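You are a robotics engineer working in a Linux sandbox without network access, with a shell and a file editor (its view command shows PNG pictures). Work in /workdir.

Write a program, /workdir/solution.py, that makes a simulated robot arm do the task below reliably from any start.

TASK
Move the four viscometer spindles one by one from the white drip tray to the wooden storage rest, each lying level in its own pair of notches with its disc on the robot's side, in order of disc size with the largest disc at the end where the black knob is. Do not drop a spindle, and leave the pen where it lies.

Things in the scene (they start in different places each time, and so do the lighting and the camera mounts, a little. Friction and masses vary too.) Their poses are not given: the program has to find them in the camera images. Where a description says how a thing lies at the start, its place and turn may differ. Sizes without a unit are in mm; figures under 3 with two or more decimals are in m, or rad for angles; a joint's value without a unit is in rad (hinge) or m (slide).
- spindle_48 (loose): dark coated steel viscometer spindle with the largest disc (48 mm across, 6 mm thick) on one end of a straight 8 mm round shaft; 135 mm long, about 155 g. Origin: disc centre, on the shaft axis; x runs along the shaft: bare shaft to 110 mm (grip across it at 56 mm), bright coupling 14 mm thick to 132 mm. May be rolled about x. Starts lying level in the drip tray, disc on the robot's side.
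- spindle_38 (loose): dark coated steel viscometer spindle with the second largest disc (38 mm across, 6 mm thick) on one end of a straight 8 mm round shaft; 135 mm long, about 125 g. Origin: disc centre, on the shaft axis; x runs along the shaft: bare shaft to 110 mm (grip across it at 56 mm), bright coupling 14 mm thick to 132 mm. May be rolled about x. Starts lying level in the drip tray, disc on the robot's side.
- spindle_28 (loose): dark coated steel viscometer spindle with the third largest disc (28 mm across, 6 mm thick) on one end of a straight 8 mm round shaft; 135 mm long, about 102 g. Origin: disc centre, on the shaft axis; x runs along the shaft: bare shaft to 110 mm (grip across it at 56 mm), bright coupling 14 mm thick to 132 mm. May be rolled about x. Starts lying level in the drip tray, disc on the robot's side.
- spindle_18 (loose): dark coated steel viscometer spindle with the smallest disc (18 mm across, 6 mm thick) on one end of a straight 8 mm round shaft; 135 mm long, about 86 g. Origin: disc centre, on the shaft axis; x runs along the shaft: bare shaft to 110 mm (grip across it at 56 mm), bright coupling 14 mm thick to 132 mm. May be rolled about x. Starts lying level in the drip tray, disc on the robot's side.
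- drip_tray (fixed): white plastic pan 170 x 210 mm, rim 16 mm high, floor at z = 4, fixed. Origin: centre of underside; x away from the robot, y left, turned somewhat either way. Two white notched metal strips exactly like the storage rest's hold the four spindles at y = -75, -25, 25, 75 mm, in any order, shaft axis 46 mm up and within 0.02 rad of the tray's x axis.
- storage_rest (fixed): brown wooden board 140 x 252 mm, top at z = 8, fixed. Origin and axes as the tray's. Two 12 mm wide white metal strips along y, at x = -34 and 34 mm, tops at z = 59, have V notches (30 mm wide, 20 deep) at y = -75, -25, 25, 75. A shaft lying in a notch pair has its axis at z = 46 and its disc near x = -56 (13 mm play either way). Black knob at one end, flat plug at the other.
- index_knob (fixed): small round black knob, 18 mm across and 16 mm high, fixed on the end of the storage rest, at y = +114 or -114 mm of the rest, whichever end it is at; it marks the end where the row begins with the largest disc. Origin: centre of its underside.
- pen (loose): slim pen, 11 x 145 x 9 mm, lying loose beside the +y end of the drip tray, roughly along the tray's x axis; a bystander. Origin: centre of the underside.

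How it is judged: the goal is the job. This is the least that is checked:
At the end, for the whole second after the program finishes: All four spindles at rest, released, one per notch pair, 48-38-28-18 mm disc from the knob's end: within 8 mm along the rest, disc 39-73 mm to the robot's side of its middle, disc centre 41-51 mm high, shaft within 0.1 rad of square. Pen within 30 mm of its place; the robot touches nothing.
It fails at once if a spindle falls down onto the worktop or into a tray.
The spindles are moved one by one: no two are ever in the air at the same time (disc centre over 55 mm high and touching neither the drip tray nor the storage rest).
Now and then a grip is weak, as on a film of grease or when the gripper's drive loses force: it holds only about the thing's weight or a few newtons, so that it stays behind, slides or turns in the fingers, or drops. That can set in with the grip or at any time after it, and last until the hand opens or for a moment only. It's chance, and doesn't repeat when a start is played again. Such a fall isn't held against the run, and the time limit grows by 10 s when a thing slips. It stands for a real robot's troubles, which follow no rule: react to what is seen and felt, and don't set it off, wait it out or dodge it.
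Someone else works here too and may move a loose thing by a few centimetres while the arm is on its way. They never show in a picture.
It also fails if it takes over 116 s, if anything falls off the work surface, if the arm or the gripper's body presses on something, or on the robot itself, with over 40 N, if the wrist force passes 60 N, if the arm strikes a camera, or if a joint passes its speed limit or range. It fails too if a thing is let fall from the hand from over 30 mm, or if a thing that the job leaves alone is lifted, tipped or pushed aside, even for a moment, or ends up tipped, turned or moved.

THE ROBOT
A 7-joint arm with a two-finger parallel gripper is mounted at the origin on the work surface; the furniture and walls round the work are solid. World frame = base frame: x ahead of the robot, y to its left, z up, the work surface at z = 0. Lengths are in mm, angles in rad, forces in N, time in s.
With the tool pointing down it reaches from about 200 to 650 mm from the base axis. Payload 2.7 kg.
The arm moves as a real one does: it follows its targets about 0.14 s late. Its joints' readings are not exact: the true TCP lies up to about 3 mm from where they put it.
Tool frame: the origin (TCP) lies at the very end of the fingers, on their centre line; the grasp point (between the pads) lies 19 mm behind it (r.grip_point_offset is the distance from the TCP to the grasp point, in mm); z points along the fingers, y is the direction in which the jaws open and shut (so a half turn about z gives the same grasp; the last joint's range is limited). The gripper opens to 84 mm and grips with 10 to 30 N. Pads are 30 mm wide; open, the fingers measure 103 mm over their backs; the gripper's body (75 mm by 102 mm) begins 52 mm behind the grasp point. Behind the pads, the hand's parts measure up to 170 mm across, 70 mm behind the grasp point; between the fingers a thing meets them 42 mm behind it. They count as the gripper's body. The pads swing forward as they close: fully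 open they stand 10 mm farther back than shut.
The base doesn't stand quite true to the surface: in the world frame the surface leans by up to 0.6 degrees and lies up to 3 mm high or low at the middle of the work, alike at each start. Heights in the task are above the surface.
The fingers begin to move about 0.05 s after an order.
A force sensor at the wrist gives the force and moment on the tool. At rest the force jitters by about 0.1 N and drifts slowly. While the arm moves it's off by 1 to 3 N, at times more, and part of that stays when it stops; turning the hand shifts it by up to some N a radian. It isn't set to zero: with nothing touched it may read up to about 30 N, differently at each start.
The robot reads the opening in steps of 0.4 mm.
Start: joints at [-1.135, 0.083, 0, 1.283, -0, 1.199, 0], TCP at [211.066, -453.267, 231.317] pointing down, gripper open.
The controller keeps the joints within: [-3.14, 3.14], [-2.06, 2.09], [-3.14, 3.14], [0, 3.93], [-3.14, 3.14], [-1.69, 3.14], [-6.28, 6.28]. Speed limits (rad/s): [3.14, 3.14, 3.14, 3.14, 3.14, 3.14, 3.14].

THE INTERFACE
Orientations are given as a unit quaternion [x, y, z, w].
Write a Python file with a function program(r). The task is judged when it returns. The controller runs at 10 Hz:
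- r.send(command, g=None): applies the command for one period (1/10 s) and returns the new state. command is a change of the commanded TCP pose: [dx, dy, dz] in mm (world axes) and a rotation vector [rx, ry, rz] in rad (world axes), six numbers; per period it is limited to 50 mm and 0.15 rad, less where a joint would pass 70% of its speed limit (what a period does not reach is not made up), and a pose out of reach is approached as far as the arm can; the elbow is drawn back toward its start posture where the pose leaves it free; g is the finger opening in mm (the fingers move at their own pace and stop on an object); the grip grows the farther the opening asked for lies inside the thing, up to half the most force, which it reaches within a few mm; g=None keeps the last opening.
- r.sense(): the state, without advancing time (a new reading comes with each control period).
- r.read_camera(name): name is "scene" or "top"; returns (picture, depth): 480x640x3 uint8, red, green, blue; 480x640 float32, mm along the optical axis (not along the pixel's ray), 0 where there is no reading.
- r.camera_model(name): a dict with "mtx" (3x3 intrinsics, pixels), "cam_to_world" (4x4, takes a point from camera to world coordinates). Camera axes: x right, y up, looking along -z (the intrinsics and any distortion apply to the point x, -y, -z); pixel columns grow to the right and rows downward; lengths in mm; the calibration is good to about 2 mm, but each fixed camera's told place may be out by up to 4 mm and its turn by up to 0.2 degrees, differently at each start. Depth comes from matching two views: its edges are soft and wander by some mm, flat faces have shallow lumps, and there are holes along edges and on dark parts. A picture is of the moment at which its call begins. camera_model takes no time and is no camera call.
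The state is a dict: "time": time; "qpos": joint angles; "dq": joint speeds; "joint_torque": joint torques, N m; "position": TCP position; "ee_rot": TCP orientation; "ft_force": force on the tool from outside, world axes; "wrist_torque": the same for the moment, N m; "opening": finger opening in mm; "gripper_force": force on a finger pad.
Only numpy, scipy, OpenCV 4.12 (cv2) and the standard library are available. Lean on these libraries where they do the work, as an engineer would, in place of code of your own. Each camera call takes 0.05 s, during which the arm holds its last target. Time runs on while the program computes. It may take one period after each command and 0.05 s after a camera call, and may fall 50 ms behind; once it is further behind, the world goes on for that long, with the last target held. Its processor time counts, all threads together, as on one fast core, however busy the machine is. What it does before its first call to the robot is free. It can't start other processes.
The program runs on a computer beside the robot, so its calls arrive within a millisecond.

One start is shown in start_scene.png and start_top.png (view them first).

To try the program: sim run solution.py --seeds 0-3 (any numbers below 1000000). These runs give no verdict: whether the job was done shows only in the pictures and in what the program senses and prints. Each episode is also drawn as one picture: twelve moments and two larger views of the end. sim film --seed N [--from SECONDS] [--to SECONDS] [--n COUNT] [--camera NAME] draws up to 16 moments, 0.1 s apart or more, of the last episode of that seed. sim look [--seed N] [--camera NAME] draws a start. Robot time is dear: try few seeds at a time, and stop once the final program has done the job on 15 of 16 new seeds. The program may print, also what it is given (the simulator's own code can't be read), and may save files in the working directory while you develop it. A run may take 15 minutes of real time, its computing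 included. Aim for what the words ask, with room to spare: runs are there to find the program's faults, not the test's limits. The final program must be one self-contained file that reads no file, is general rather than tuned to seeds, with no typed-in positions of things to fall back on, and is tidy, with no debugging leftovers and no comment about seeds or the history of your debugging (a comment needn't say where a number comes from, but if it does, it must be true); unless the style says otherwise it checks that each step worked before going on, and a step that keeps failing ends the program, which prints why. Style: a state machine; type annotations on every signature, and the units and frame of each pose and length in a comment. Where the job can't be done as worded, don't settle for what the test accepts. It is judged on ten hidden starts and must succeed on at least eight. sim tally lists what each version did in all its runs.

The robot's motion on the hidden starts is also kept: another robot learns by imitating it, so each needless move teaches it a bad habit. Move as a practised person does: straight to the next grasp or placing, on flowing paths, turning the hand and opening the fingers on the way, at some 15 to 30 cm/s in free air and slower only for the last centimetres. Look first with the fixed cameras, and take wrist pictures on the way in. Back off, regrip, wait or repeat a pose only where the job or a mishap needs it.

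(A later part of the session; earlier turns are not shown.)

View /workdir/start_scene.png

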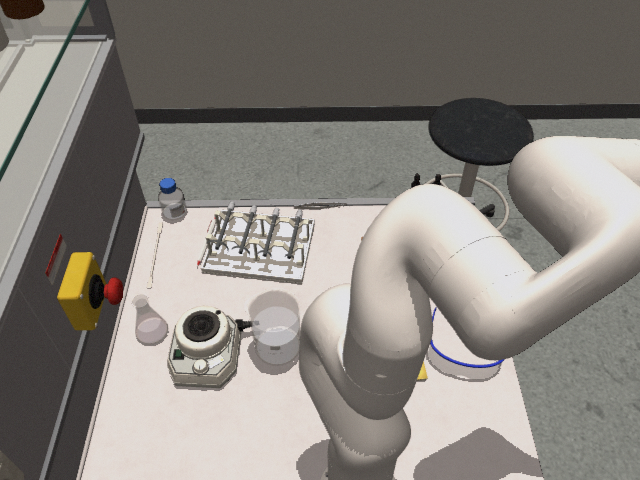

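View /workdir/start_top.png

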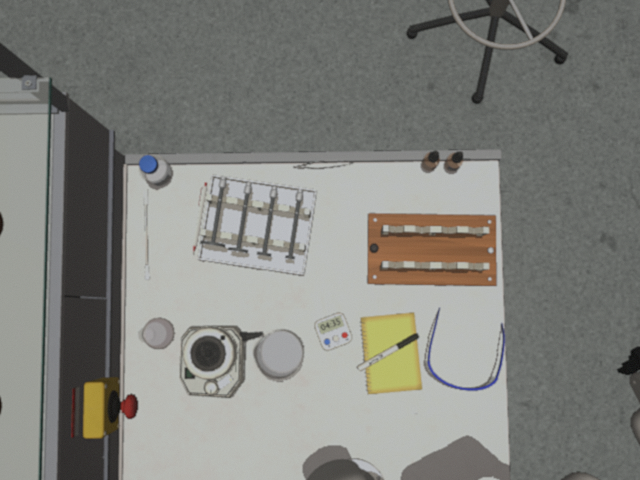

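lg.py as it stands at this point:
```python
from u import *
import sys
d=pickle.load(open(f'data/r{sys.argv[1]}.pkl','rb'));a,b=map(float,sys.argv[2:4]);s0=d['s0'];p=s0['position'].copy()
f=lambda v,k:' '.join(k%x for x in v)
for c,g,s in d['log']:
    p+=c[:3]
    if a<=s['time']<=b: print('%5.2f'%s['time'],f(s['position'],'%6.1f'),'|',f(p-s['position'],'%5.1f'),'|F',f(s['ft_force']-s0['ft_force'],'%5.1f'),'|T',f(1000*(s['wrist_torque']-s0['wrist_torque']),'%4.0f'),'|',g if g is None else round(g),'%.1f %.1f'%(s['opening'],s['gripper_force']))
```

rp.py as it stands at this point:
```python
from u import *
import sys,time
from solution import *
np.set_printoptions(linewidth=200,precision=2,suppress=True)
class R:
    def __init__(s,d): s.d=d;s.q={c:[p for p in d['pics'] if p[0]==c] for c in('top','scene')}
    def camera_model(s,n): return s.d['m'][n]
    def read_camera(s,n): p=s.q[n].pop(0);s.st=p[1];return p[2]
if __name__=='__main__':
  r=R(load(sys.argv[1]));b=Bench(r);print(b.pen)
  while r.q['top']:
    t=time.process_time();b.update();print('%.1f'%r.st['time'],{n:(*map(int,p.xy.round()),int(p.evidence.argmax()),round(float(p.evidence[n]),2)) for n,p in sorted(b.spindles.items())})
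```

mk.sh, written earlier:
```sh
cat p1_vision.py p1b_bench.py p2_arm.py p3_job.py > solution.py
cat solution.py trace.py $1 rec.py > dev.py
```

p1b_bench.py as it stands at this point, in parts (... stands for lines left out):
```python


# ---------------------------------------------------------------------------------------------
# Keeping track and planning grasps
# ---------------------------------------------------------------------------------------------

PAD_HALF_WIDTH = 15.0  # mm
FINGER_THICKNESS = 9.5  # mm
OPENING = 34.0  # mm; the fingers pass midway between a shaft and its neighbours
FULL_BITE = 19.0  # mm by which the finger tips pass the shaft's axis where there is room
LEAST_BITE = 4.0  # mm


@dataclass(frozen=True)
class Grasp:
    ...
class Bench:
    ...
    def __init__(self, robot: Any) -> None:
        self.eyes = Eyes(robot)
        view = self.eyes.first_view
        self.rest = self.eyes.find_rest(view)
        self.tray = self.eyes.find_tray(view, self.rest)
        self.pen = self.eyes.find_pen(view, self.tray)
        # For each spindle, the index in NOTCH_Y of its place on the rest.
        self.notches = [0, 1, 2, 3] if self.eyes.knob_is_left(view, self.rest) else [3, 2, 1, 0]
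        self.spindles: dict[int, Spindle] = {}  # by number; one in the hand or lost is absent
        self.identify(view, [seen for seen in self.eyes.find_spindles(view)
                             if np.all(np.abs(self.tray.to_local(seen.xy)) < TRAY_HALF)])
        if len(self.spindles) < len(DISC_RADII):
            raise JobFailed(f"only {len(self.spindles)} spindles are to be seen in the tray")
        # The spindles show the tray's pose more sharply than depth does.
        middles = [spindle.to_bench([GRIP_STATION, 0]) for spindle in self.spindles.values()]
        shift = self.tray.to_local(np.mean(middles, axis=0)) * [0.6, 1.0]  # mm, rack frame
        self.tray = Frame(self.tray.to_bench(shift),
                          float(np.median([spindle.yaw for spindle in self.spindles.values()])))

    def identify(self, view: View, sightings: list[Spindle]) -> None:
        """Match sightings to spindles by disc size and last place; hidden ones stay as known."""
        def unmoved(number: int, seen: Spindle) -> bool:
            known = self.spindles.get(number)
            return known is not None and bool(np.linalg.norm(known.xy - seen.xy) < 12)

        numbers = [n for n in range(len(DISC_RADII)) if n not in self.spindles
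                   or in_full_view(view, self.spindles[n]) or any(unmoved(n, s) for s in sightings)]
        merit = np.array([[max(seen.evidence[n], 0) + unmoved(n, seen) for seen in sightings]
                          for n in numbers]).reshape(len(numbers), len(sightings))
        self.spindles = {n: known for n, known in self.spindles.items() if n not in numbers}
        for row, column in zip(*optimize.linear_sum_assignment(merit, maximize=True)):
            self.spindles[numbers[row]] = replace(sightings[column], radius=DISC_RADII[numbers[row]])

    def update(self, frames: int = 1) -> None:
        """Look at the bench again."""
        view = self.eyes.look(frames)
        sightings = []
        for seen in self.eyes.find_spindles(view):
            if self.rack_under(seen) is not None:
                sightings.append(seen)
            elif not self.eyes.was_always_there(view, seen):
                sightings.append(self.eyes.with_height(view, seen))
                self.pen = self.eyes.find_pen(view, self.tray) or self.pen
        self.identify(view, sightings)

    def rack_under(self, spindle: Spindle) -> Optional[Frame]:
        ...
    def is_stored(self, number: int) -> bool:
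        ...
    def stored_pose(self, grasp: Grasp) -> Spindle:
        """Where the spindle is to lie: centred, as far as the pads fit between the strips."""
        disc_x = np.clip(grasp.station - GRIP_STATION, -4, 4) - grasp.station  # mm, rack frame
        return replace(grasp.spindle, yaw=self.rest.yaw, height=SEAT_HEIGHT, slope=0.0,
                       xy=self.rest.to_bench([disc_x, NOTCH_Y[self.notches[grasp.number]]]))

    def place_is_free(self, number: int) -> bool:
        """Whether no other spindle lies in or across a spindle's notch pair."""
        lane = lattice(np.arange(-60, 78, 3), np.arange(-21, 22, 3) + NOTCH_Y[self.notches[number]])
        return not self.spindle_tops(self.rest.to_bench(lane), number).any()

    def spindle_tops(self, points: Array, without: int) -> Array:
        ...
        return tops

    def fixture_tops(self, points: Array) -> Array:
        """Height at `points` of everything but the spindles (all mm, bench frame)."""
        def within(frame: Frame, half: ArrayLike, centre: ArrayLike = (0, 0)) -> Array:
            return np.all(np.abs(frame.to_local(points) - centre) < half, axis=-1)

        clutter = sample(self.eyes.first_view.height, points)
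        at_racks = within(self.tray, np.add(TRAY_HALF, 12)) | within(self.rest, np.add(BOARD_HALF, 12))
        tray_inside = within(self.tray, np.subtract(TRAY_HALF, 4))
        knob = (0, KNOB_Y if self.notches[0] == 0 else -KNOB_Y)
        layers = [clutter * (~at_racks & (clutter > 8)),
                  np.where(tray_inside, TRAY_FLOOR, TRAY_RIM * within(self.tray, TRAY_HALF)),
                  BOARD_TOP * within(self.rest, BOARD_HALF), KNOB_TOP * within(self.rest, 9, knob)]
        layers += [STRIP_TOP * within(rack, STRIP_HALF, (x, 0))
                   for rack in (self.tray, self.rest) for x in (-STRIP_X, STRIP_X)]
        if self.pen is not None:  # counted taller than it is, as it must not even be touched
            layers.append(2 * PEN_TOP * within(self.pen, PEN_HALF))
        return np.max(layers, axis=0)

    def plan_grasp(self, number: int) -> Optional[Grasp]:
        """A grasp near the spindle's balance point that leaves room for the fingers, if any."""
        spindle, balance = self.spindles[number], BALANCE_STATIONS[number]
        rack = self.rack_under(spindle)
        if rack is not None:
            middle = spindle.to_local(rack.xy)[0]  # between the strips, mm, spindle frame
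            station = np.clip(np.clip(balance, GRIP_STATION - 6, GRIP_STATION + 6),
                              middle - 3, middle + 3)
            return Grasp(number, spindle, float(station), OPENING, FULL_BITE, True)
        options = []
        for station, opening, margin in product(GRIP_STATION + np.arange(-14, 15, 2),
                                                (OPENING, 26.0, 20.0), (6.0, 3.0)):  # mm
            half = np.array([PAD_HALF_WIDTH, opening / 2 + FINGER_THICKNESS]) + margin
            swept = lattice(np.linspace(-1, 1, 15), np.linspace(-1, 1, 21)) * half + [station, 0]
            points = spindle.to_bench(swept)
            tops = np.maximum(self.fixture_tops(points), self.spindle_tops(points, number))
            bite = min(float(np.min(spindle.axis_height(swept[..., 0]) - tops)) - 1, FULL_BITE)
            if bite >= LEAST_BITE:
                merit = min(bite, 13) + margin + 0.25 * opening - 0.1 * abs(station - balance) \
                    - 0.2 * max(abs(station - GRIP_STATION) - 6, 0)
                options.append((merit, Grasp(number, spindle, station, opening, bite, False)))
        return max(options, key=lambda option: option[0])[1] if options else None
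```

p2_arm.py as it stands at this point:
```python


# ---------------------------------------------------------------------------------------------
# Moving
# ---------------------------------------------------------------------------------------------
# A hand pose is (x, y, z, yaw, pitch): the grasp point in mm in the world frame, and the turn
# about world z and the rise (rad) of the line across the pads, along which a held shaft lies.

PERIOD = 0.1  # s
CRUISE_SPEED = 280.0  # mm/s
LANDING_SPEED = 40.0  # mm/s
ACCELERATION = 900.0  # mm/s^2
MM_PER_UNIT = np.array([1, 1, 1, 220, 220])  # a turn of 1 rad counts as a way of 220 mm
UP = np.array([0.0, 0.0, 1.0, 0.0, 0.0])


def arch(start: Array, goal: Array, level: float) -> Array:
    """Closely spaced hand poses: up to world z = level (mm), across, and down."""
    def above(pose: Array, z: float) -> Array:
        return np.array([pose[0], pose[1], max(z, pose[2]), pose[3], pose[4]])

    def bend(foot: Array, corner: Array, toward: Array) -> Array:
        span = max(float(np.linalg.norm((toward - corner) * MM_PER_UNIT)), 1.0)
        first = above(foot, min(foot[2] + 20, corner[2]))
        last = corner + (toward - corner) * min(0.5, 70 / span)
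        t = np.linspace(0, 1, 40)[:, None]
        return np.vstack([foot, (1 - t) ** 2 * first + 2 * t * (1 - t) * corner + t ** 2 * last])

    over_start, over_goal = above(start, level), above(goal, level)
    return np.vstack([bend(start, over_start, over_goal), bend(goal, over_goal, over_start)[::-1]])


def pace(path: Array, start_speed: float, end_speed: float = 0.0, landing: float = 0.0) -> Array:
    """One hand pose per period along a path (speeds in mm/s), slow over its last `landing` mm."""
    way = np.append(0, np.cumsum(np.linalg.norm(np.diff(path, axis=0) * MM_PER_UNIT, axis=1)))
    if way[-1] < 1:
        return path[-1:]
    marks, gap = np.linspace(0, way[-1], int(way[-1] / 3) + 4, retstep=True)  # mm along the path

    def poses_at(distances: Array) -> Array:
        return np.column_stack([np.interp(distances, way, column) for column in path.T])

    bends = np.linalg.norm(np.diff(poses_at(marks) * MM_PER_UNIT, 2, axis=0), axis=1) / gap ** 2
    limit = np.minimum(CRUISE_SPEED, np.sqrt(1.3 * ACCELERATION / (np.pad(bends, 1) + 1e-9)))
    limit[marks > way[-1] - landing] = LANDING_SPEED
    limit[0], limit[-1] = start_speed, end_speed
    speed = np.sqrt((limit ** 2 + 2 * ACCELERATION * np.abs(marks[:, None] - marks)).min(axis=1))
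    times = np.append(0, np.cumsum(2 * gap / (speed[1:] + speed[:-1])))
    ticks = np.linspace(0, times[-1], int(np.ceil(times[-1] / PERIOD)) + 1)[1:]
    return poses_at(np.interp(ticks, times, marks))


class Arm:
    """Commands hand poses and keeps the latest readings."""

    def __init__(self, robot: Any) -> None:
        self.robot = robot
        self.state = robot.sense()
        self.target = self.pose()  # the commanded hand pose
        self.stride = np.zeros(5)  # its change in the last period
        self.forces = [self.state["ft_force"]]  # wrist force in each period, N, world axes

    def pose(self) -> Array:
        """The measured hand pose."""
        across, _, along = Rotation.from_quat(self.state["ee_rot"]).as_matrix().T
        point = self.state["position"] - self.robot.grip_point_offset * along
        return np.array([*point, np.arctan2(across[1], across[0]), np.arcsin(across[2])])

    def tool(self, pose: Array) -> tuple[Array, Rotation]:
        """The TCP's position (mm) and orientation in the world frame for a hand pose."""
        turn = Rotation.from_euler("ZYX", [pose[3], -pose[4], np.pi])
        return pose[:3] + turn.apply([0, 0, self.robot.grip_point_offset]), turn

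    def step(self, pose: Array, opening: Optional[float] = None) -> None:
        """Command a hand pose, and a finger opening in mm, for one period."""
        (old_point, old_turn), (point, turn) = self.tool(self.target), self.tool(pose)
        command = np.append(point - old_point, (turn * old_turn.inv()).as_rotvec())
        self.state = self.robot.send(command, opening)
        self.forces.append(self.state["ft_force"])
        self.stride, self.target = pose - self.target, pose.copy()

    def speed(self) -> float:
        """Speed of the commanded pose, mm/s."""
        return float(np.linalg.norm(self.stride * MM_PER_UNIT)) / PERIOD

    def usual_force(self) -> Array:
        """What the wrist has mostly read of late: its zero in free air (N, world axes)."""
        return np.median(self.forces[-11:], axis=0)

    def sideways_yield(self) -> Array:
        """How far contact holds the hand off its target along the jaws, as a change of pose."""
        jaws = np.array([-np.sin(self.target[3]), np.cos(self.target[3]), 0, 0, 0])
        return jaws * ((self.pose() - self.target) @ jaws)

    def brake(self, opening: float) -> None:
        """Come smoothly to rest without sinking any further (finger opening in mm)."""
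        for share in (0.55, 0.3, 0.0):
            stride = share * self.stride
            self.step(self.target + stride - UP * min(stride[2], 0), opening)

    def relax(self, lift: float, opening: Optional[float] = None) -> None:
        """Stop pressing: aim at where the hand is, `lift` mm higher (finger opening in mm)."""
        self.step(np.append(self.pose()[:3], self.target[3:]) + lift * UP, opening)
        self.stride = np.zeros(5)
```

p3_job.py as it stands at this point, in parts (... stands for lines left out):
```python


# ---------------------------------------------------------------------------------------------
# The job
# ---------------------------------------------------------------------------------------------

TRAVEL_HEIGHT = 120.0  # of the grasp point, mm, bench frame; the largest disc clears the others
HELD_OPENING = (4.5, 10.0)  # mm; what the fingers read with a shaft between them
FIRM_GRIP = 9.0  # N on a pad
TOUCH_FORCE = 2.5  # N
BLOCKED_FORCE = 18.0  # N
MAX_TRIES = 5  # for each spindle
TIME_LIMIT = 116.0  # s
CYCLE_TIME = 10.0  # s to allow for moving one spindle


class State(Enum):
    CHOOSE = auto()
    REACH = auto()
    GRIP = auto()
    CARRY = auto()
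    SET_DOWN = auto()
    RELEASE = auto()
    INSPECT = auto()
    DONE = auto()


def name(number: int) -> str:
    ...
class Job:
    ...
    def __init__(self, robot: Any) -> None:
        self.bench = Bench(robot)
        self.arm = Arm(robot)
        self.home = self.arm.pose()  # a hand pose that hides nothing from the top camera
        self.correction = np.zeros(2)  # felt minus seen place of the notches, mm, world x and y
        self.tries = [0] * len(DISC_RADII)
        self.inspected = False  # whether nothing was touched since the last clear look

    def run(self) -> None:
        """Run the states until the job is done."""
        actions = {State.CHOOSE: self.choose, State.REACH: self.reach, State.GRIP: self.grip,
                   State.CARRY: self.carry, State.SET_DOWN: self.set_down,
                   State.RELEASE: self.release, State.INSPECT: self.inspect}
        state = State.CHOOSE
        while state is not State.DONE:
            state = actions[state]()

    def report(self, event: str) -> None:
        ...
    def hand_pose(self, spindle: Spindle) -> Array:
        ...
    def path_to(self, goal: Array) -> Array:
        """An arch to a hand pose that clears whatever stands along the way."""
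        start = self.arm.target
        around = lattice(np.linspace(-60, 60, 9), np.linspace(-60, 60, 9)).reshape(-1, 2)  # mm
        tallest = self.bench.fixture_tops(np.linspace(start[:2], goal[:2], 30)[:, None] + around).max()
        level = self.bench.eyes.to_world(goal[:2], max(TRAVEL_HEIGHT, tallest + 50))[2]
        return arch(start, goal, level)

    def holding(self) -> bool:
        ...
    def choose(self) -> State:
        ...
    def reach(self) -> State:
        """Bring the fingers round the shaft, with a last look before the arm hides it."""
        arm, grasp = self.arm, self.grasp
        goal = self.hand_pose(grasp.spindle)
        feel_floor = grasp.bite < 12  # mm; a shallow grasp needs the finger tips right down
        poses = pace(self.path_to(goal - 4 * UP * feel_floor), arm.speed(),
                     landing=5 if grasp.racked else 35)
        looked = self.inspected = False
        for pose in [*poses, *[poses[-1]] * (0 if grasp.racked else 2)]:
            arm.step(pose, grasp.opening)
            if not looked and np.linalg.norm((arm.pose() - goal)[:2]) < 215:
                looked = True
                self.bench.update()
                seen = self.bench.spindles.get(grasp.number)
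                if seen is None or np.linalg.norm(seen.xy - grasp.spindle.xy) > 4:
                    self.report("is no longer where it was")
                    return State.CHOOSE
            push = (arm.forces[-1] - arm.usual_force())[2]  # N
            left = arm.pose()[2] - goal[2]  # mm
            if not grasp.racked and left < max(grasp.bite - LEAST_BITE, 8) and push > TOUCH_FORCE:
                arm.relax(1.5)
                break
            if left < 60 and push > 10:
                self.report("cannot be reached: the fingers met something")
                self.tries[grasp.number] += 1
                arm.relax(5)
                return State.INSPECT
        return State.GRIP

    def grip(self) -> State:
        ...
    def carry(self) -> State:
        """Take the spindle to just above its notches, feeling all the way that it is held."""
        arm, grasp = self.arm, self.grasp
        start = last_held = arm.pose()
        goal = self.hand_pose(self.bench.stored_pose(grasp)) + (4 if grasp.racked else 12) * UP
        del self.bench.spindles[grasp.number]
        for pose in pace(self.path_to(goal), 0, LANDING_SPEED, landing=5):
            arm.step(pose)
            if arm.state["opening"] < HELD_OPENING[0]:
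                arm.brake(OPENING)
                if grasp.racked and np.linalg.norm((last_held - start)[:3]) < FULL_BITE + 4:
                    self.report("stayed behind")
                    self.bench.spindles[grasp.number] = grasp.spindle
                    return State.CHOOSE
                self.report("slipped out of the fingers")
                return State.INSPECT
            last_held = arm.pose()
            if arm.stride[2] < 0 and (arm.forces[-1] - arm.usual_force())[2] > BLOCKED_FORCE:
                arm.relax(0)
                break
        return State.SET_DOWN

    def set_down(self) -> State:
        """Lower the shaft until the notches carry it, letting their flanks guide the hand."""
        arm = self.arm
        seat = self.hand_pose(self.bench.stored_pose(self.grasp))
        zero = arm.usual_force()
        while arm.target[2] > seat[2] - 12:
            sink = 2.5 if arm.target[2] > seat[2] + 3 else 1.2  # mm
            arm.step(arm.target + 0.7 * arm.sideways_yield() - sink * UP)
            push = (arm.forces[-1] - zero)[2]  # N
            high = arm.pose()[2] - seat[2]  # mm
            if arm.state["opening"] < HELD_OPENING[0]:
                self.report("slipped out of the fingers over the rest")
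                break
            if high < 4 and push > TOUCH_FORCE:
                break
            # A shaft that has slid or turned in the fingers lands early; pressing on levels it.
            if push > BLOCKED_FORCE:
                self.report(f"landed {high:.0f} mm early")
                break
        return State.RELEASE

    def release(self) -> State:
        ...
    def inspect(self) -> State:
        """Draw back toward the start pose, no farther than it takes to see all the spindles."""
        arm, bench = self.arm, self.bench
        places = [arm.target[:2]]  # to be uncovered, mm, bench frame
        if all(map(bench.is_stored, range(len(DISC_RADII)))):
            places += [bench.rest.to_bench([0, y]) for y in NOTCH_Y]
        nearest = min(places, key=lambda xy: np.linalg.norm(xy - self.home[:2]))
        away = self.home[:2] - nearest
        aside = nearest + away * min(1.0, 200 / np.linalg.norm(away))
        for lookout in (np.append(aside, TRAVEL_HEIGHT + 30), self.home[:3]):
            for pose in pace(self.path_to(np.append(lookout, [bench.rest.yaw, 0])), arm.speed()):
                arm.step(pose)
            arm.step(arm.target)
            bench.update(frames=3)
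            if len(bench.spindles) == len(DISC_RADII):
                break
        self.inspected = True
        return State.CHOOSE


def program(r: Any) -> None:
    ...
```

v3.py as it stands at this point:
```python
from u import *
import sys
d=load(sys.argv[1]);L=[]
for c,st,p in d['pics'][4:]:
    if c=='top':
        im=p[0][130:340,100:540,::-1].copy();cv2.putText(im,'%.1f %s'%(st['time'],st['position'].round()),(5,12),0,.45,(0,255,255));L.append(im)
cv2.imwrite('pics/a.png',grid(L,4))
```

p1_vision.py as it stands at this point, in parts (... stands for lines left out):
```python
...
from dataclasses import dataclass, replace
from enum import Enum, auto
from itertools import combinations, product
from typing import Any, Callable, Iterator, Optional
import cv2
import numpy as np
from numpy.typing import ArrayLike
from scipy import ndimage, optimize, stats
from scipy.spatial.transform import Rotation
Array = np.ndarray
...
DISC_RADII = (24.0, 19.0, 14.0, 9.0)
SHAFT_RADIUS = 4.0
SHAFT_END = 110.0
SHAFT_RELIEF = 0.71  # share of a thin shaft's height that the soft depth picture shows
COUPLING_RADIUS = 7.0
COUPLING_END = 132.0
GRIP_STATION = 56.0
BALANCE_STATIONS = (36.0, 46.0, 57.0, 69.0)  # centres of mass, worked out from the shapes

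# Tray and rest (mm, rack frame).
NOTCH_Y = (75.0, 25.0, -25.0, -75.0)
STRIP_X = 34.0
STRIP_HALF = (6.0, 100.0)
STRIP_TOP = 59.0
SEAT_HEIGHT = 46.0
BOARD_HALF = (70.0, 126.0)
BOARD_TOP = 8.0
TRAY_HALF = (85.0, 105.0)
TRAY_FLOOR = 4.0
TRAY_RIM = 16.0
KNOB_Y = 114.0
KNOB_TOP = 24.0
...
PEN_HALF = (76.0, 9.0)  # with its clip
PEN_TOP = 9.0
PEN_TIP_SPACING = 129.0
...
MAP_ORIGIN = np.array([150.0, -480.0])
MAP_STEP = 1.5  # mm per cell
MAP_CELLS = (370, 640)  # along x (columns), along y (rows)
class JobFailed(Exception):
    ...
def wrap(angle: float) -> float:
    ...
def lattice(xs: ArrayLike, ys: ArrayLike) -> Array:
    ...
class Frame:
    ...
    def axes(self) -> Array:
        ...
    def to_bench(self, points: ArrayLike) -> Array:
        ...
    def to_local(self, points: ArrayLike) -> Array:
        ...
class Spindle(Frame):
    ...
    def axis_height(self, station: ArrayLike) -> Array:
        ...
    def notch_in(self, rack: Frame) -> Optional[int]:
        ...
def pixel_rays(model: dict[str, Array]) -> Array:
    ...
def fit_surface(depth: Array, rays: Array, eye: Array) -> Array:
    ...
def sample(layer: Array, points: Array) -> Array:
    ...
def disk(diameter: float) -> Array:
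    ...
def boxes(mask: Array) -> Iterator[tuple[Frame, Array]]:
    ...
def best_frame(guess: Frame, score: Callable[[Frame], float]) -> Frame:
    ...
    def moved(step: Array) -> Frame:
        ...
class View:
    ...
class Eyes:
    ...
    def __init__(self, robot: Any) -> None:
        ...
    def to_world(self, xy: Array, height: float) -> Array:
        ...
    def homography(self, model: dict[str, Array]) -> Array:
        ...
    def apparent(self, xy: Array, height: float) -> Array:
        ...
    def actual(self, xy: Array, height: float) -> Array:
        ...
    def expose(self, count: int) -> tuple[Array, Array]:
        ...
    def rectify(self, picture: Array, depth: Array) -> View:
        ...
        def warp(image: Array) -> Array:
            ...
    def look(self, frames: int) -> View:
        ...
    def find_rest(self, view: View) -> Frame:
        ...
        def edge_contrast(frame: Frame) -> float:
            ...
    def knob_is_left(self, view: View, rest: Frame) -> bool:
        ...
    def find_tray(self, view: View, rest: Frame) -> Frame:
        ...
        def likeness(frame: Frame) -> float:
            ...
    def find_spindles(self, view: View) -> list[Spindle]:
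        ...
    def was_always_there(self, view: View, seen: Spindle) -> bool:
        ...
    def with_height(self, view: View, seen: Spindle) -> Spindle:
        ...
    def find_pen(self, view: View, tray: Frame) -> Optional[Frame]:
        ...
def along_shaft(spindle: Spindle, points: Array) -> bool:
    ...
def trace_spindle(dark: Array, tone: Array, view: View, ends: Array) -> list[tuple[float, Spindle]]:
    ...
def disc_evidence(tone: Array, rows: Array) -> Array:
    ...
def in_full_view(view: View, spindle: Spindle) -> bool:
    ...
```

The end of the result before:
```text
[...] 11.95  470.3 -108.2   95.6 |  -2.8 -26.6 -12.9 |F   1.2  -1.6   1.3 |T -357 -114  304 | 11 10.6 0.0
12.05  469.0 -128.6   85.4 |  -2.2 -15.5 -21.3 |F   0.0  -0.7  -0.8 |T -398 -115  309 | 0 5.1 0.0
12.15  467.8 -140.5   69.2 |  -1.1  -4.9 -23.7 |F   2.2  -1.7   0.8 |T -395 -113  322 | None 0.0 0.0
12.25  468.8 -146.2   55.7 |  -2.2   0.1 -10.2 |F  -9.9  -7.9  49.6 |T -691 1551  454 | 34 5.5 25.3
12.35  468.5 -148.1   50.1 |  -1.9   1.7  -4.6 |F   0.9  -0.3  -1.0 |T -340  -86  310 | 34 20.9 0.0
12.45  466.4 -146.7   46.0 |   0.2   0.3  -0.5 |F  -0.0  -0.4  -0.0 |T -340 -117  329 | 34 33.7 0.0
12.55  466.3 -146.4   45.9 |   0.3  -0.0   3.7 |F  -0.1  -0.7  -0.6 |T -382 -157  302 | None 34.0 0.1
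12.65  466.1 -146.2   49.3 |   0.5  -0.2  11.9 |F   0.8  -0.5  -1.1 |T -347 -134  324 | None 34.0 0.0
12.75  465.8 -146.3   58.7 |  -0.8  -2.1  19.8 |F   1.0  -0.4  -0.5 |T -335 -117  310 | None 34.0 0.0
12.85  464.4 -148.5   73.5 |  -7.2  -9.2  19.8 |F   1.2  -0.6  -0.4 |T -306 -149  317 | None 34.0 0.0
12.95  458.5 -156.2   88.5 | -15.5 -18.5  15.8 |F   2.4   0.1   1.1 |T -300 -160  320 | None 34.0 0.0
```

```bash
cd /workdir; python3 - <<'E'
s=open('p1b_bench.py').read()
s=s.replace("(OPENING, 26.0, 20.0), (6.0, 3.0)):","(OPENING, 24.0, 17.0), (11.0, 8.0, 5.0, 2.5)):")
s=s.replace("half = np.array([PAD_HALF_WIDTH, opening / 2 + FINGER_THICKNESS]) + margin","half = [PAD_HALF_WIDTH + margin, opening / 2 + FINGER_THICKNESS + min(margin, 6)]")
s=s.replace("clutter = sample(self.eyes.first_view.height, points)","clutter = sample(self.clutter, points)").replace("(clutter > 8)","(clutter > 7)")
s=s.replace("        # For each spindle, the index","        self.clutter = cv2.medianBlur(view.height, 5)  # map of heights, mm, bench frame\n        # For each spindle, the index")
s=s.replace("disc_x = np.clip(grasp.station - GRIP_STATION, -4, 4) - grasp.station  # mm, rack frame","disc_x = -GRIP_STATION - 0.6 * (grasp.station - GRIP_STATION)  # mm, rack frame").replace("Where the spindle is to lie: centred, as far as the pads fit between the strips.","Where the spindle is to lie; disc and pads share the play that the strips leave.")
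open('p1b_bench.py','w').write(s)
s=open('p2_arm.py').read()
s=s.replace('''            stride = share * self.stride
            self.step(self.target + stride - UP * min(stride[2], 0), opening)
''','''            pose = self.target + share * self.stride
            pose[2] = max(pose[2], self.pose()[2])
            self.step(pose, opening)
''')
s=s.replace("first = above(foot, min(foot[2] + 20, corner[2]))","first = above(foot, min(max(foot[2] + 20, level - 54), corner[2]))")
open('p2_arm.py','w').write(s)
s=open('p3_job.py').read()
s=s.replace("HELD_OPENING = (4.5,","HELD_OPENING = (5.5,")
s=s.replace('''            push = (arm.forces[-1] - arm.usual_force())[2]  # N
            left''','''            force = arm.forces[-1] - arm.usual_force()  # N, world axes
            push = force[2]
            left''')
s=s.replace('''                arm.relax(5)
''','''                self.correction += np.clip(0.4 * force[:2], -3, 3)  # away from what was met
                arm.relax(5)
''')
s=s.replace("landing=5 if grasp.racked else 35)","landing=5 if grasp.racked else 45)")
open('p3_job.py','w').write(s)
E
cat > h_probe.py <<'E'

# test harness: after the job, feels where the strips of the rest really are
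_r3=Job.run
def _run3(s):
    _r3(s);a=s.arm;b=s.bench
    for rack in (b.rest,):
        g=np.append(b.eyes.to_world(rack.xy,52),[rack.yaw,0]);ax=np.append(rack.axes()[0],[0,0,0]);o=[]
        for p in pace(s.path_to(g),0,landing=30): a.step(p,8)
        for sg in(1,-1):
            for _ in range(4):a.step(g)
            z=a.forces[-1]
            for k in range(3,25):
                a.step(g+sg*k*ax)
                if np.linalg.norm(a.forces[-1]-z)>2.5:break
            o.append(round(float((a.pose()-g)@ax),1))
        print('probe',o)
        a.step(g)
Job.run=_run3
E
sh mk.sh h_probe.py; sim run dev.py --seeds 20-27 | grep -v drawn
```

```text
seed 20: ran (28.55 s, 0.2 s of it while the program computed)
  peaks (forces smoothed over 0.04 s; joint_speed as a share of its limit): {'wrist_N': 13.6, 'joint_speed': 0.19}
  printed:
    data/r40755.pkl
    corr [-0.   4.1] pen [  5. 117.] notch 0 end {0: (-55.2, 75.7, -0.0, 0), 1: (-52.9, 25.6, -0.0, 1), 2: (-55.6, -24.4, -0.0, 2), 3: (-58.6, -74.9, 0.01, 3)}
    probe [5.6, -8.2]
    All four spindles are seen lying in their notches on the storage rest.
seed 21: ran (29.86 s, 0.21 s of it while the program computed)
  peaks (forces smoothed over 0.04 s; joint_speed as a share of its limit): {'wrist_N': 12.29, 'joint_speed': 0.23}
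  printed:
    data/r91827.pkl
    corr [-0.5 -4.3] pen None notch 0 end {0: (-55.7, 74.3, 0.01, 0), 1: (-53.3, 24.6, 0.0, 1), 2: (-56.6, -25.3, 0.0, 2), 3: (-58.9, -75.4, 0.0, 3)}
    probe [11.9, -12.4]
    All four spindles are seen lying in their notches on the storage rest.
seed 22: ran (30.93 s, 0.23 s of it while the program computed)
  peaks (forces smoothed over 0.04 s; joint_speed as a share of its limit): {'wrist_N': 10.3, 'joint_speed': 0.19}
  printed:
    data/r86962.pkl
    12.7 s: spindle_28 stayed behind
    corr [-0.1  1.5] pen [  6. 116.] notch 3 end {0: (-52.0, -75.1, -0.0, 0), 1: (-53.4, -24.5, -0.0, 1), 2: (-55.8, 25.7, -0.0, 2), 3: (-54.5, 75.7, 0.0, 3)}
    probe [14.4, -9.9]
    All four spindles are seen lying in their notches on the storage rest.
seed 23: ran (30.56 s, 0.21 s of it while the program computed)
  peaks (forces smoothed over 0.04 s; joint_speed as a share of its limit): {'wrist_N': 9.95, 'joint_speed': 0.21}
  printed:
    data/r12442.pkl
    corr [0.4 3.3] pen [  9. 116.] notch 3 end {0: (-55.2, -74.0, -0.0, 0), 1: (-57.3, -24.4, 0.0, 1), 2: (-58.3, 25.6, -0.0, 2), 3: (-58.4, 74.9, 0.0, 3)}
    probe [13.7, -10.5]
    All four spindles are seen lying in their notches on the storage rest.
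seed 24: ran (30.02 s, 0.17 s of it while the program computed)
  peaks (forces smoothed over 0.04 s; joint_speed as a share of its limit): {'wrist_N': 10.81, 'joint_speed': 0.25}
  printed:
    data/r28097.pkl
    corr [ 0.1 -6.3] pen [ 12. 116.] notch 0 end {0: (-53.3, 74.9, -0.0, 0), 1: (-54.3, 24.8, -0.0, 1), 2: (-57.1, -25.0, -0.0, 2), 3: (-59.5, -75.0, 0.0, 3)}
    probe [18.6, -5.7]
    All four spindles are seen lying in their notches on the storage rest.
seed 25: ran (29.31 s, 0.16 s of it while the program computed)
  peaks (forces smoothed over 0.04 s; joint_speed as a share of its limit): {'wrist_N': 10.49, 'joint_speed': 0.24}
  printed:
    data/r44452.pkl
    corr [0.1 2.9] pen [  8. 115.] notch 0 end {0: (-53.8, 75.6, -0.0, 0), 1: (-53.5, 26.0, -0.01, 1), 2: (-55.1, -24.1, -0.0, 2), 3: (-57.0, -74.0, -0.0, 3)}
    probe [17.5, -6.8]
    All four spindles are seen lying in their notches on the storage rest.
seed 26: ran (31.26 s, 0.21 s of it while the program computed)
  peaks (forces smoothed over 0.04 s; joint_speed as a share of its limit): {'wrist_N': 9.81, 'joint_speed': 0.23}
  printed:
    data/r69246.pkl
    corr [ 0.1 -2.1] pen [  5. 115.] notch 3 end {0: (-53.4, -74.6, 0.0, 0), 1: (-52.2, -24.8, 0.0, 1), 2: (-55.2, 25.2, -0.0, 2), 3: (-58.6, 74.8, -0.0, 3)}
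    probe [18.3, -6.1]
    All four spindles are seen lying in their notches on the storage rest.
seed 27: ran (28.3 s, 0.15 s of it while the program computed)
  peaks (forces smoothed over 0.04 s; joint_speed as a share of its limit): {'wrist_N': 11.46, 'joint_speed': 0.21}
  printed:
    data/r74366.pkl
    corr [0.1 1.3] pen [ -6. 116.] notch 0 end {0: (-55.7, 75.7, 0.0, 0), 1: (-55.8, 25.8, 0.0, 1), 2: (-56.6, -24.2, 0.0, 2), 3: (-56.2, -74.2, 0.0, 3)}
    probe [11.8, -12.5]
    All four spindles are seen lying in their notches on the storage rest.
8 run
```

```bash
cd /workdir; python3 lg.py 86962 11.9 15.2; python3 lg.py 40755 26.6 29 | tail -22; cat > t5.py <<'E'
from rp import *
G={'40755':(np.nan,4.1),'91827':(-.3,-4.3),'86962':(2.3,1.5),'12442':(1.6,3.3),'28097':(6.5,-6.3),'44452':(5.4,2.9),'69246':(6.1,-2.1),'74366':(-.4,1.3),'30195':(7,3.4),'15151':(np.nan,3.3),'26553':(np.nan,-2.9)}
L=[]
for n,g in G.items():
    d=load(n);r=R(d);b=Bench(r);e=b.eyes;v=e.first_view
    m=d['m']['scene'];dep=[p for p in d['pics'] if p[0]=='scene'][0][2][1];rays=pixel_rays(m);eye=m['cam_to_world'][:3,3]
    pl=fit_surface(dep,rays,eye);P=(rays*dep[...,None]+eye);h=P[...,2]-P[...,:2]@pl[:2]-pl[2]
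    col=[p for p in d['pics'] if p[0]=='scene'][0][2][0].mean(2)
    k=(P[...,0]>380)&(P[...,0]<600)&(P[...,1]>60)&(P[...,1]<350)&(h<70)&(h>-10)
    xy=e.eye[:2]+(P[k][:,:2]-e.eye[:2])*((e.eye[2]-46)/(e.eye[2]-h[k]))[:,None];gray=v.colour.mean(2)
    sc=lambda f:np.corrcoef(sample(gray,(xy-f)[None])[0],col[k])[0,1]
    C=lattice(np.arange(-14,15),np.arange(-14,15)).reshape(-1,2);s=[sc(c) for c in C]
    o=[]
    for c,st,(im,dp) in d['pics'][4:]:
        if st['opening']<20:
            Q=cloud(dp,d['m']['top']);rel=Q-st['position'];near=(np.linalg.norm(rel[...,:2],axis=-1)<15)&(dp>0)&(rel[...,2]>100)
            top=np.median(rel[near][:,2]);T=d['m']['top']['cam_to_world']
            W=np.dstack([lattice(np.arange(60,-60,-.5),np.arange(60,-60,-.5)),np.full((240,240),top-12)])+st['position']
            u=((W-T[:3,3])@T[:3,:3]*[1,-1,-1])@d['m']['top']['mtx'].T;u=np.float32(u[...,:2]/u[...,2:])
            o.append(round(top))
            if len(o) in(1,4):
                a=cv2.remap(im[...,::-1],u,None,1);cv2.circle(a,(120,120),76,(0,0,255));cv2.putText(a,str(g),(3,15),0,.5,(0,255,0));L.append(a)
    print(n,g,'scene-top',C[np.argmax(s)],round(max(s),2),o)
cv2.imwrite('pics/a.png',grid(L,6))
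E
python3 t5.py
```

View /workdir/pics/a.png

```text
11.90  491.9  -20.9   26.1 |   0.1  -0.3   0.0 |F  -0.3   0.6   0.4 |T -465 -156  246 | 0 7.0 16.4
12.00  491.9  -20.9   26.1 |   0.1  -0.0   0.0 |F  -0.4   0.2   0.3 |T -551 -131  279 | 0 7.0 16.5
12.10  491.7  -20.9   26.5 |   0.3  -0.0   3.8 |F  -0.2  -0.1  -1.5 |T -614 -213  250 | None 7.0 16.3
12.20  491.2  -20.9   29.8 |   0.7  -0.0  12.4 |F   0.2  -0.3  -1.5 |T -651 -204  268 | None 7.3 6.7
12.30  491.0  -20.8   39.6 |   0.9   1.7  22.3 |F   0.7  -2.0  -1.8 |T -793 -211  259 | None 7.3 5.3
12.40  491.5  -19.0   56.2 |   0.2   9.7  23.8 |F  -0.8  -1.3  -0.1 |T -661 -208  243 | None 0.4 0.0
12.50  492.1  -12.2   73.9 |  -0.5   8.4  16.2 |F  -0.9   0.4   0.7 |T -615 -208  247 | 34 5.9 0.0
12.60  492.4   -6.0   86.3 |  -0.9   3.8   6.8 |F   0.3   0.3   0.3 |T -604 -205  259 | 34 20.9 0.0
12.70  492.3   -2.9   91.9 |  -0.8   0.8   1.2 |F  -0.1   0.1  -0.1 |T -606 -217  267 | 34 33.7 0.0
12.80  491.9   -2.2   93.6 |  -0.3  -0.0   3.5 |F   0.2  -0.2  -0.2 |T -633 -202  266 | 34 34.0 0.0
12.95  491.6   -2.6   96.9 |   0.0  -3.5   3.2 |F   0.1  -0.2  -0.1 |T -618 -210  255 | 34 34.0 0.0
13.05  491.8   -5.6   98.9 |   0.1  -9.0  -0.5 |F  -0.4   0.2  -0.7 |T -590 -202  260 | 34 34.0 0.0
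13.15  492.4  -11.9   97.7 |  -0.5  -6.7 -11.0 |F   0.2  -0.6  -0.1 |T -634 -200  249 | 34 34.0 0.0
13.25  493.0  -17.1   88.8 |  -1.0  -3.5 -22.8 |F   0.7  -0.5   0.5 |T -631 -200  258 | 34 34.0 0.0
13.35  493.1  -19.8   71.7 |  -1.1  -1.1 -26.6 |F  -1.1   0.4   0.2 |T -634 -210  258 | 34 34.0 0.0
13.45  492.3  -20.8   52.0 |  -0.4  -0.2 -19.5 |F  -2.0  -1.2   0.9 |T -619 -218  258 | 34 34.0 0.0
13.55  491.5  -20.9   37.2 |   0.5  -0.0  -9.2 |F  -0.2  -0.4  -1.2 |T -618 -202  259 | 34 34.0 0.0
13.65  491.3  -20.9   29.8 |   0.7  -0.0  -3.6 |F  -0.1   0.0  -0.3 |T -614 -203  262 | 34 34.0 0.0
13.75  491.5  -20.9   26.8 |   0.5  -0.0  -0.7 |F  -0.0   0.4  -0.3 |T -620 -209  257 | 0 28.2 0.0
13.85  491.7  -20.9   26.1 |   0.3  -0.0   0.1 |F  -0.0   0.3  -0.1 |T -611 -207  256 | 0 13.2 0.0
13.95  491.8  -20.9   26.1 |   0.2  -0.0   0.1 |F  -0.7   0.1   0.8 |T -620 -106  273 | 0 7.0 16.3
14.05  491.8  -20.9   26.1 |   0.2   0.0   0.1 |F  -0.7  -0.0   0.5 |T -617  -98  272 | 0 7.0 16.2
14.15  491.7  -20.9   26.4 |   0.3   0.0   3.8 |F  -0.1  -0.1  -1.2 |T -621 -219  259 | None 7.0 16.0
14.25  491.2  -20.9   29.8 |   0.8  -0.0  12.4 |F  -1.0   0.8  -1.8 |T -622 -214  261 | None 7.0 16.0
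14.35  490.9  -20.6   39.5 |   1.0   1.6  22.4 |F   0.2   0.3  -3.1 |T -638 -201  255 | None 7.0 16.0
14.45  491.2  -18.6   55.9 |   0.5   9.4  24.1 |F   1.6  -0.3  -1.0 |T -669 -207  257 | None 7.0 16.0
14.55  491.8  -10.8   73.8 |  -0.5  20.2  18.4 |F   0.1  -0.9  -1.1 |T -678 -212  254 | None 7.0 16.0
14.65  492.0    5.2   87.6 |  -1.3  30.0  10.1 |F   1.5  -1.3  -1.9 |T -681 -223  264 | None 7.0 16.0
14.75  491.8   28.1   95.2 |  -1.6  33.4   3.0 |F  -0.4  -0.1  -2.0 |T -634 -222  250 | None 7.0 16.0
14.85  491.1   53.9   97.7 |  -1.5  33.9   0.5 |F  -0.1   0.6  -0.8 |T -628 -209  256 | None 7.0 16.0
14.95  490.2   80.3   98.0 |  -1.2  33.9   0.2 |F  -1.4   1.2  -1.2 |T -626 -218  257 | None 7.0 16.0
15.05  489.5  106.7   98.0 |  -1.0  33.9   0.2 |F   0.7   1.8  -2.5 |T -631 -211  262 | None 7.0 16.0
15.15  488.9  133.1   97.8 |  -1.0  33.8  -0.6 |F   1.5   1.5  -2.5 |T -650 -231  267 | None 7.0 16.0
26.60  477.5  174.7   32.0 |  -1.3  -0.8  -0.2 |F   0.0   0.7   0.0 |T  144  -62  158 | None 8.1 0.6
26.70  476.5  174.5   32.0 |  -1.3  -0.8  -0.2 |F   0.1   0.7   0.0 |T  163  -67  159 | None 8.1 0.6
26.80  475.6  174.4   32.0 |  -1.3  -0.8  -0.2 |F   0.2   0.5  -0.0 |T  162  -62  154 | None 8.1 0.6
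26.90  474.6  174.2   32.0 |  -1.3  -0.8  -0.2 |F  -0.1   0.9   0.2 |T  163  -76  154 | None 8.1 0.6
27.00  474.0  174.1   32.1 |  -1.7  -0.8  -0.3 |F   4.2   1.9  -3.7 |T  288 -828   91 | None 8.1 2.8
27.10  474.3  174.1   31.9 |   7.8   0.7  -0.1 |F  -1.3   1.1   0.5 |T  163   99  126 | None 8.1 0.7
40755 (nan, 4.1) scene-top [3. 1.] 0.72 [308, 308, 308, 308]
91827 (-0.3, -4.3) scene-top [-4. -2.] 0.64 [308, 308, 308, 306]
86962 (2.3, 1.5) scene-top [-4.  1.] 0.71 [307, 306, 307, 306]
12442 (1.6, 3.3) scene-top [-1.  3.] 0.65 [308, 309, 307, 307]
28097 (6.5, -6.3) scene-top [-2. -4.] 0.77 [303, 301, 302, 302]
44452 (5.4, 2.9) scene-top [-1. -2.] 0.64 [304, 303, 304, 304]
69246 (6.1, -2.1) scene-top [2. 3.] 0.68 [306, 303, 305, 306]
74366 (-0.4, 1.3) scene-top [1. 4.] 0.78 [303, 304, 302, 305]
30195 (7, 3.4) scene-top [4. 2.] 0.66 [306, 306, 307]
15151 (nan, 3.3) scene-top [7. 3.] 0.71 [306, 307, 307, 308]
26553 (nan, -2.9) scene-top [ 2. -4.] 0.73 [306, 307, 306, 305]
```

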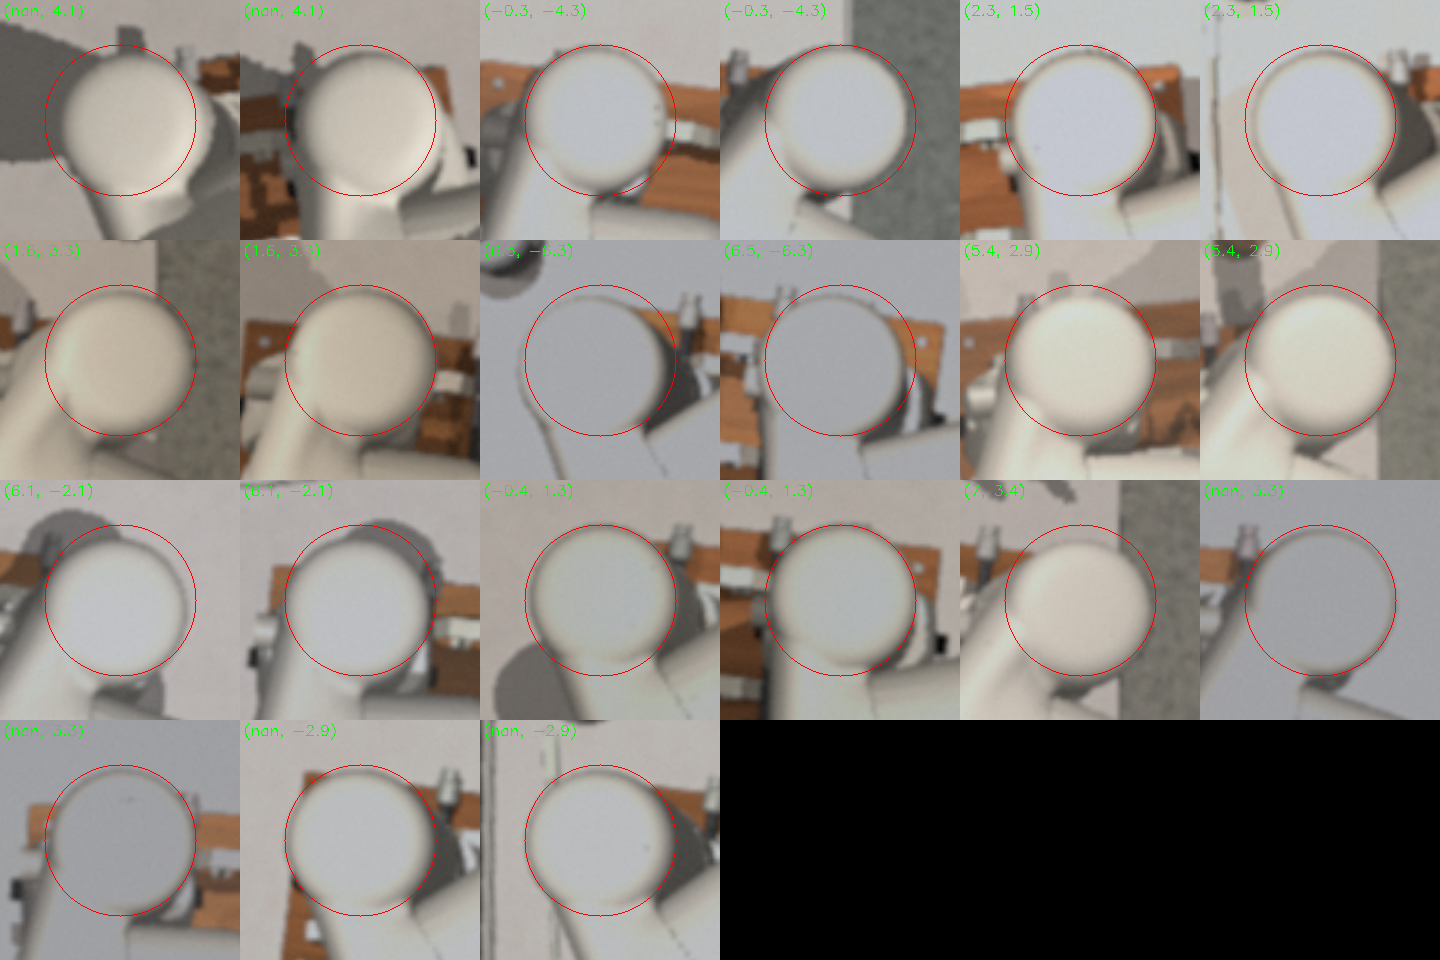

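```bash
cd /workdir; python3 - <<'E'
def sub(f,*pairs):
    s=open(f).read()
    for a,b in pairs:
        assert a in s,a
        s=s.replace(a,b)
    open(f,'w').write(s)
sub('p1b_bench.py',
('''            station = np.clip(np.clip(balance, GRIP_STATION - 6, GRIP_STATION + 6),
                              middle - 3, middle + 3)
''','''            station = np.clip(GRIP_STATION, middle - 1, middle + 1)
'''),
("spindle, balance = self.spindles[number], BALANCE_STATIONS[number]","spindle = self.spindles[number]"),
("near the spindle's balance point","near the middle of the shaft"),
('''merit = min(bite, 13) + margin + 0.25 * opening - 0.1 * abs(station - balance) \\
                    - 0.2 * max(abs(station - GRIP_STATION) - 6, 0)''','merit = min(bite, 13) + margin + 0.25 * (opening - abs(station - GRIP_STATION))'),
("FINGER_THICKNESS = 9.5","FINGER_THICKNESS = 10.0"),
("        self.identify(view, [seen for","        self.in_sight: set[int] = set()  # numbers of those in the latest view\n        self.identify(view, [seen for"),
('''        for row, column in zip(*optimize.linear_sum_assignment(merit, maximize=True)):
            self.spindles[numbers[row]] = replace(sightings[column], radius=DISC_RADII[numbers[row]])
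''','''        matched = {numbers[row]: replace(sightings[column], radius=DISC_RADII[numbers[row]])
                   for row, column in zip(*optimize.linear_sum_assignment(merit, maximize=True))}
        self.spindles.update(matched)
        self.in_sight = set(matched)
'''),
("        view = self.eyes.first_view\n","        view = self.view = self.eyes.first_view\n"),
("        view = self.eyes.look(frames)\n","        view = self.view = self.eyes.look(frames)\n"),
('''        return not self.spindle_tops(''','''        if len(self.spindles) < len(DISC_RADII):  # a lost one may lie there unrecognised
            between_strips = self.rest.to_bench(lane[np.abs(lane[:, 0, 0]) < 15])
            if np.mean(sample(self.view.height * (1 - self.view.hidden), between_strips) > 28) > 0.05:
                return False
        return not self.spindle_tops('''))
sub('p1_vision.py',("BALANCE_STATIONS = (36.0, 46.0, 57.0, 69.0)  # centres of mass, worked out from the shapes\n",""))
sub('p3_job.py',
("MAX_TRIES =","CAMERA_TRIM = (2.0, 0.0)  # mm, world x and y; things tend to be felt this far from where seen\nMAX_TRIES ="),
("np.zeros(2)  # felt minus seen place of the notches, mm, world x and y","np.array(CAMERA_TRIM)  # felt minus seen place, mm, world x and y"),
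("    SET_DOWN = auto()","    PUT_BACK = auto()\n    SET_DOWN = auto()"),
("State.CARRY: self.carry, State.SET_DOWN: self.set_down,\n                   State.RELEASE: self.release, State.INSPECT","State.CARRY: self.carry, State.PUT_BACK: self.put_back,\n                   State.SET_DOWN: self.set_down, State.RELEASE: self.release,\n                   State.INSPECT"),
('''                    self.report("is no longer where it was")
''','''                    self.report("is no longer where it was")
                    arm.brake(grasp.opening)
'''),
('''            last_held = arm.pose()
''','''            last_held = arm.pose()
            over_start = np.linalg.norm((last_held - start)[:2]) < 5 and arm.stride[2] > 0
            if grasp.racked and over_start and arm.state["gripper_force"] < FIRM_GRIP:
                self.report("is held too weakly to lift")
                return State.PUT_BACK
'''),
('''    def set_down(''','''    def put_back(self) -> State:
        """Lower a spindle into the notches it is just leaving and let go, for a fresh grip."""
        arm, grasp = self.arm, self.grasp
        arm.relax(0)
        way_down = np.array([arm.target, self.hand_pose(grasp.spindle)])
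        for pose in pace(way_down, 0, landing=15):
            if arm.state["opening"] < HELD_OPENING[0]:  # it fell back by itself
                arm.relax(3, OPENING)
                self.bench.spindles[grasp.number] = grasp.spindle
                return State.CHOOSE
            arm.step(pose)
            if (arm.forces[-1] - arm.usual_force())[2] > BLOCKED_FORCE:
                arm.relax(0)
                break
        for _ in range(2):
            arm.step(arm.target, OPENING)
        self.bench.spindles[grasp.number] = grasp.spindle
        return State.CHOOSE

    def set_down('''),
('''        start = self.arm.target
''','''        start = self.arm.target
        if np.linalg.norm(((goal - start) * MM_PER_UNIT)[[0, 1, 3, 4]]) < 8:  # already above it
            return np.array([start, goal])
'''),
('''        places = [arm.target[:2]]  # to be uncovered, mm, bench frame
        if all(map(bench.is_stored, range(len(DISC_RADII)))):
''','''        numbers = set(range(len(DISC_RADII)))
        wanted = {self.grasp.number} | (numbers - set(bench.spindles))
        places = [arm.target[:2]]  # to be uncovered, mm, bench frame
        if all(map(bench.is_stored, numbers)):
            wanted = numbers
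'''),
("            if len(bench.spindles) == len(DISC_RADII):\n                break","            if wanted <= bench.in_sight:\n                break"),
("no farther than it takes to see all the spindles.","just far enough to see the spindles in doubt."))
E
cat > h_weak.py <<'E'

# test harness: loosens the grip for a moment during the first carry of two spindles
_carry=Job.carry
def _carry2(s):
    if not hasattr(s,'_rng'):
        s._rng=np.random.default_rng(int(abs(s.bench.eyes.eye).sum()*1e4));s._n={0:int(s._rng.integers(6,11)),int(s._rng.integers(1,4)):int(s._rng.integers(1,4))}
    if s.grasp.number not in s._n: return _carry(s)
    at=s._n.pop(s.grasp.number);st=s.arm.step;k=[0];n=int(s._rng.integers(2,4));g=s._rng.uniform(7.6,7.95);print('  loosen',s.grasp.number,at,n,round(g,2),round(s.arm.state['time']+.1*at,1))
    def step(p,o=None):
        if o is None and k[0]==at:o=g
        if o is None and k[0]==at+n:o=0
        k[0]+=1;st(p,o)
    s.arm.step=step
    try: return _carry(s)
    finally: s.arm.step=st
Job.carry=_carry2
E
cat > t6.py <<'E'
from rp import *
r=R(load('91827'));b=Bench(r);v=b.view
red, green, blue = cv2.split(v.colour)
for hh in(20,70):
  _,_,sz,c=cv2.connectedComponentsWithStats(np.uint8((red > 1.45 * green) & (green < 1.3 * blue) & (v.height < hh)))
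  q=b.tray.to_local(b.eyes.actual(MAP_ORIGIN+MAP_STEP*c,9));k=np.abs(q-[0,115]).max(1)<100;print(np.c_[q,sz[:,4]][k])
E
python3 t6.py; sh mk.sh h_weak.py; cp dev.py dev_weak.py; sim run dev_weak.py --seeds 30-33 | grep -v drawn
```

```text
seed 30: ran (32.19 s, 0.39 s of it while the program computed)
  peaks (forces smoothed over 0.04 s; joint_speed as a share of its limit): {'wrist_N': 9.33, 'joint_speed': 0.24}
  printed:
    data/r84471.pkl
      loosen 0 8 3 7.94 4.8
    5.5 s: spindle_48 slipped out of the fingers
      plan 0 [459.  15.] yaw 0.21 h 28.0 slope -0.16 [ 0.38 -0.08 -0.18 -0.13] (70.0, 34.0, 4.2)
      loosen 1 3 3 7.73 14.7
    14.8 s: spindle_38 is held too weakly to lift
    corr [1.9 3.7] pen [ -3. 115.] notch 0 end {0: (-68.7, 74.8, -0.0, 0), 1: (-55.3, 24.7, 0.0, 1), 2: (-55.2, -25.1, -0.0, 2), 3: (-56.1, -74.8, 0.0, 3)}
    All four spindles are seen lying in their notches on the storage rest.
seed 31: ran (25.89 s, 0.29 s of it while the program computed)
  peaks (forces smoothed over 0.04 s; joint_speed as a share of its limit): {'wrist_N': 8.75, 'joint_speed': 0.24}
  printed:
    data/r10917.pkl
      loosen 0 7 2 7.71 4.0
      loosen 3 1 2 7.9 18.2
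    18.3 s: spindle_18 is held too weakly to lift
    corr [ 2.  -2.9] pen [ -7. 116.] notch 3 end {0: (-56.5, -74.2, 0.0, 0), 1: (-53.5, -24.5, 0.01, 1), 2: (-54.7, 25.7, 0.0, 2), 3: (-57.7, 75.1, 0.0, 3)}
    All four spindles are seen lying in their notches on the storage rest.
seed 32: ran (26.7 s, 0.4 s of it while the program computed)
  peaks (forces smoothed over 0.04 s; joint_speed as a share of its limit): {'wrist_N': 37.24, 'joint_speed': 0.2}
  printed:
    data/r99604.pkl
      loosen 0 7 3 7.81 4.1
    7.0 s: spindle_48 landed 32 mm early
      plan 0 [430. 311.] yaw 0.28 h 33.0 slope 0.31 [1.16 0.64 0.41 0.29] None
      plan 0 [427. 324.] yaw -0.01 h 37.1 slope 0.24 [1.11 0.66 0.46 0.41] None
      loosen 3 1 2 7.86 20.5
    20.6 s: spindle_18 is held too weakly to lift
      plan 0 [427. 324.] yaw -0.01 h 37.1 slope 0.24 [1.11 0.66 0.46 0.41] None
      plan 0 [427. 325.] yaw -0.03 h 34.3 slope 0.32 [1.13 0.67 0.49 0.4 ] None
      plan 0 [427. 324.] yaw -0.01 h 37.4 slope 0.22 [1.12 0.67 0.42 0.41] None
    corr [ 1.6 -7.9] pen [ 13. 116.] notch 0 end {0: (-18.9, 77.4, -0.06, 0), 1: (-55.7, 24.9, 0.0, 1), 2: (-55.5, -24.6, -0.0, 2), 3: (-56.4, -74.6, -0.0, 3)}
    Stopped: spindle_48 lies where the fingers have no room.
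seed 33: ran (26.73 s, 0.28 s of it while the program computed)
  peaks (forces smoothed over 0.04 s; joint_speed as a share of its limit): {'wrist_N': 5.33, 'joint_speed': 0.2}
  printed:
    data/r4622.pkl
      loosen 0 10 2 7.62 4.0
      loosen 1 2 3 7.75 8.9
    9.1 s: spindle_38 is held too weakly to lift
    15.5 s: spindle_28 is held too weakly to lift
    corr [ 1.9 -0.7] pen [ -1. 116.] notch 0 end {0: (-55.5, 75.3, 0.0, 0), 1: (-56.1, 25.3, 0.0, 1), 2: (-55.8, -24.3, -0.0, 2), 3: (-54.9, -74.6, 0.0, 3)}
    All four spindles are seen lying in their notches on the storage rest.
4 run
Traceback (most recent call last):
  File "/workdir/t6.py", line 2, in <module>
    r=R(load('91827'));b=Bench(r);v=b.view
                                    ^^^^^^
AttributeError: 'Bench' object has no attribute 'view'
```

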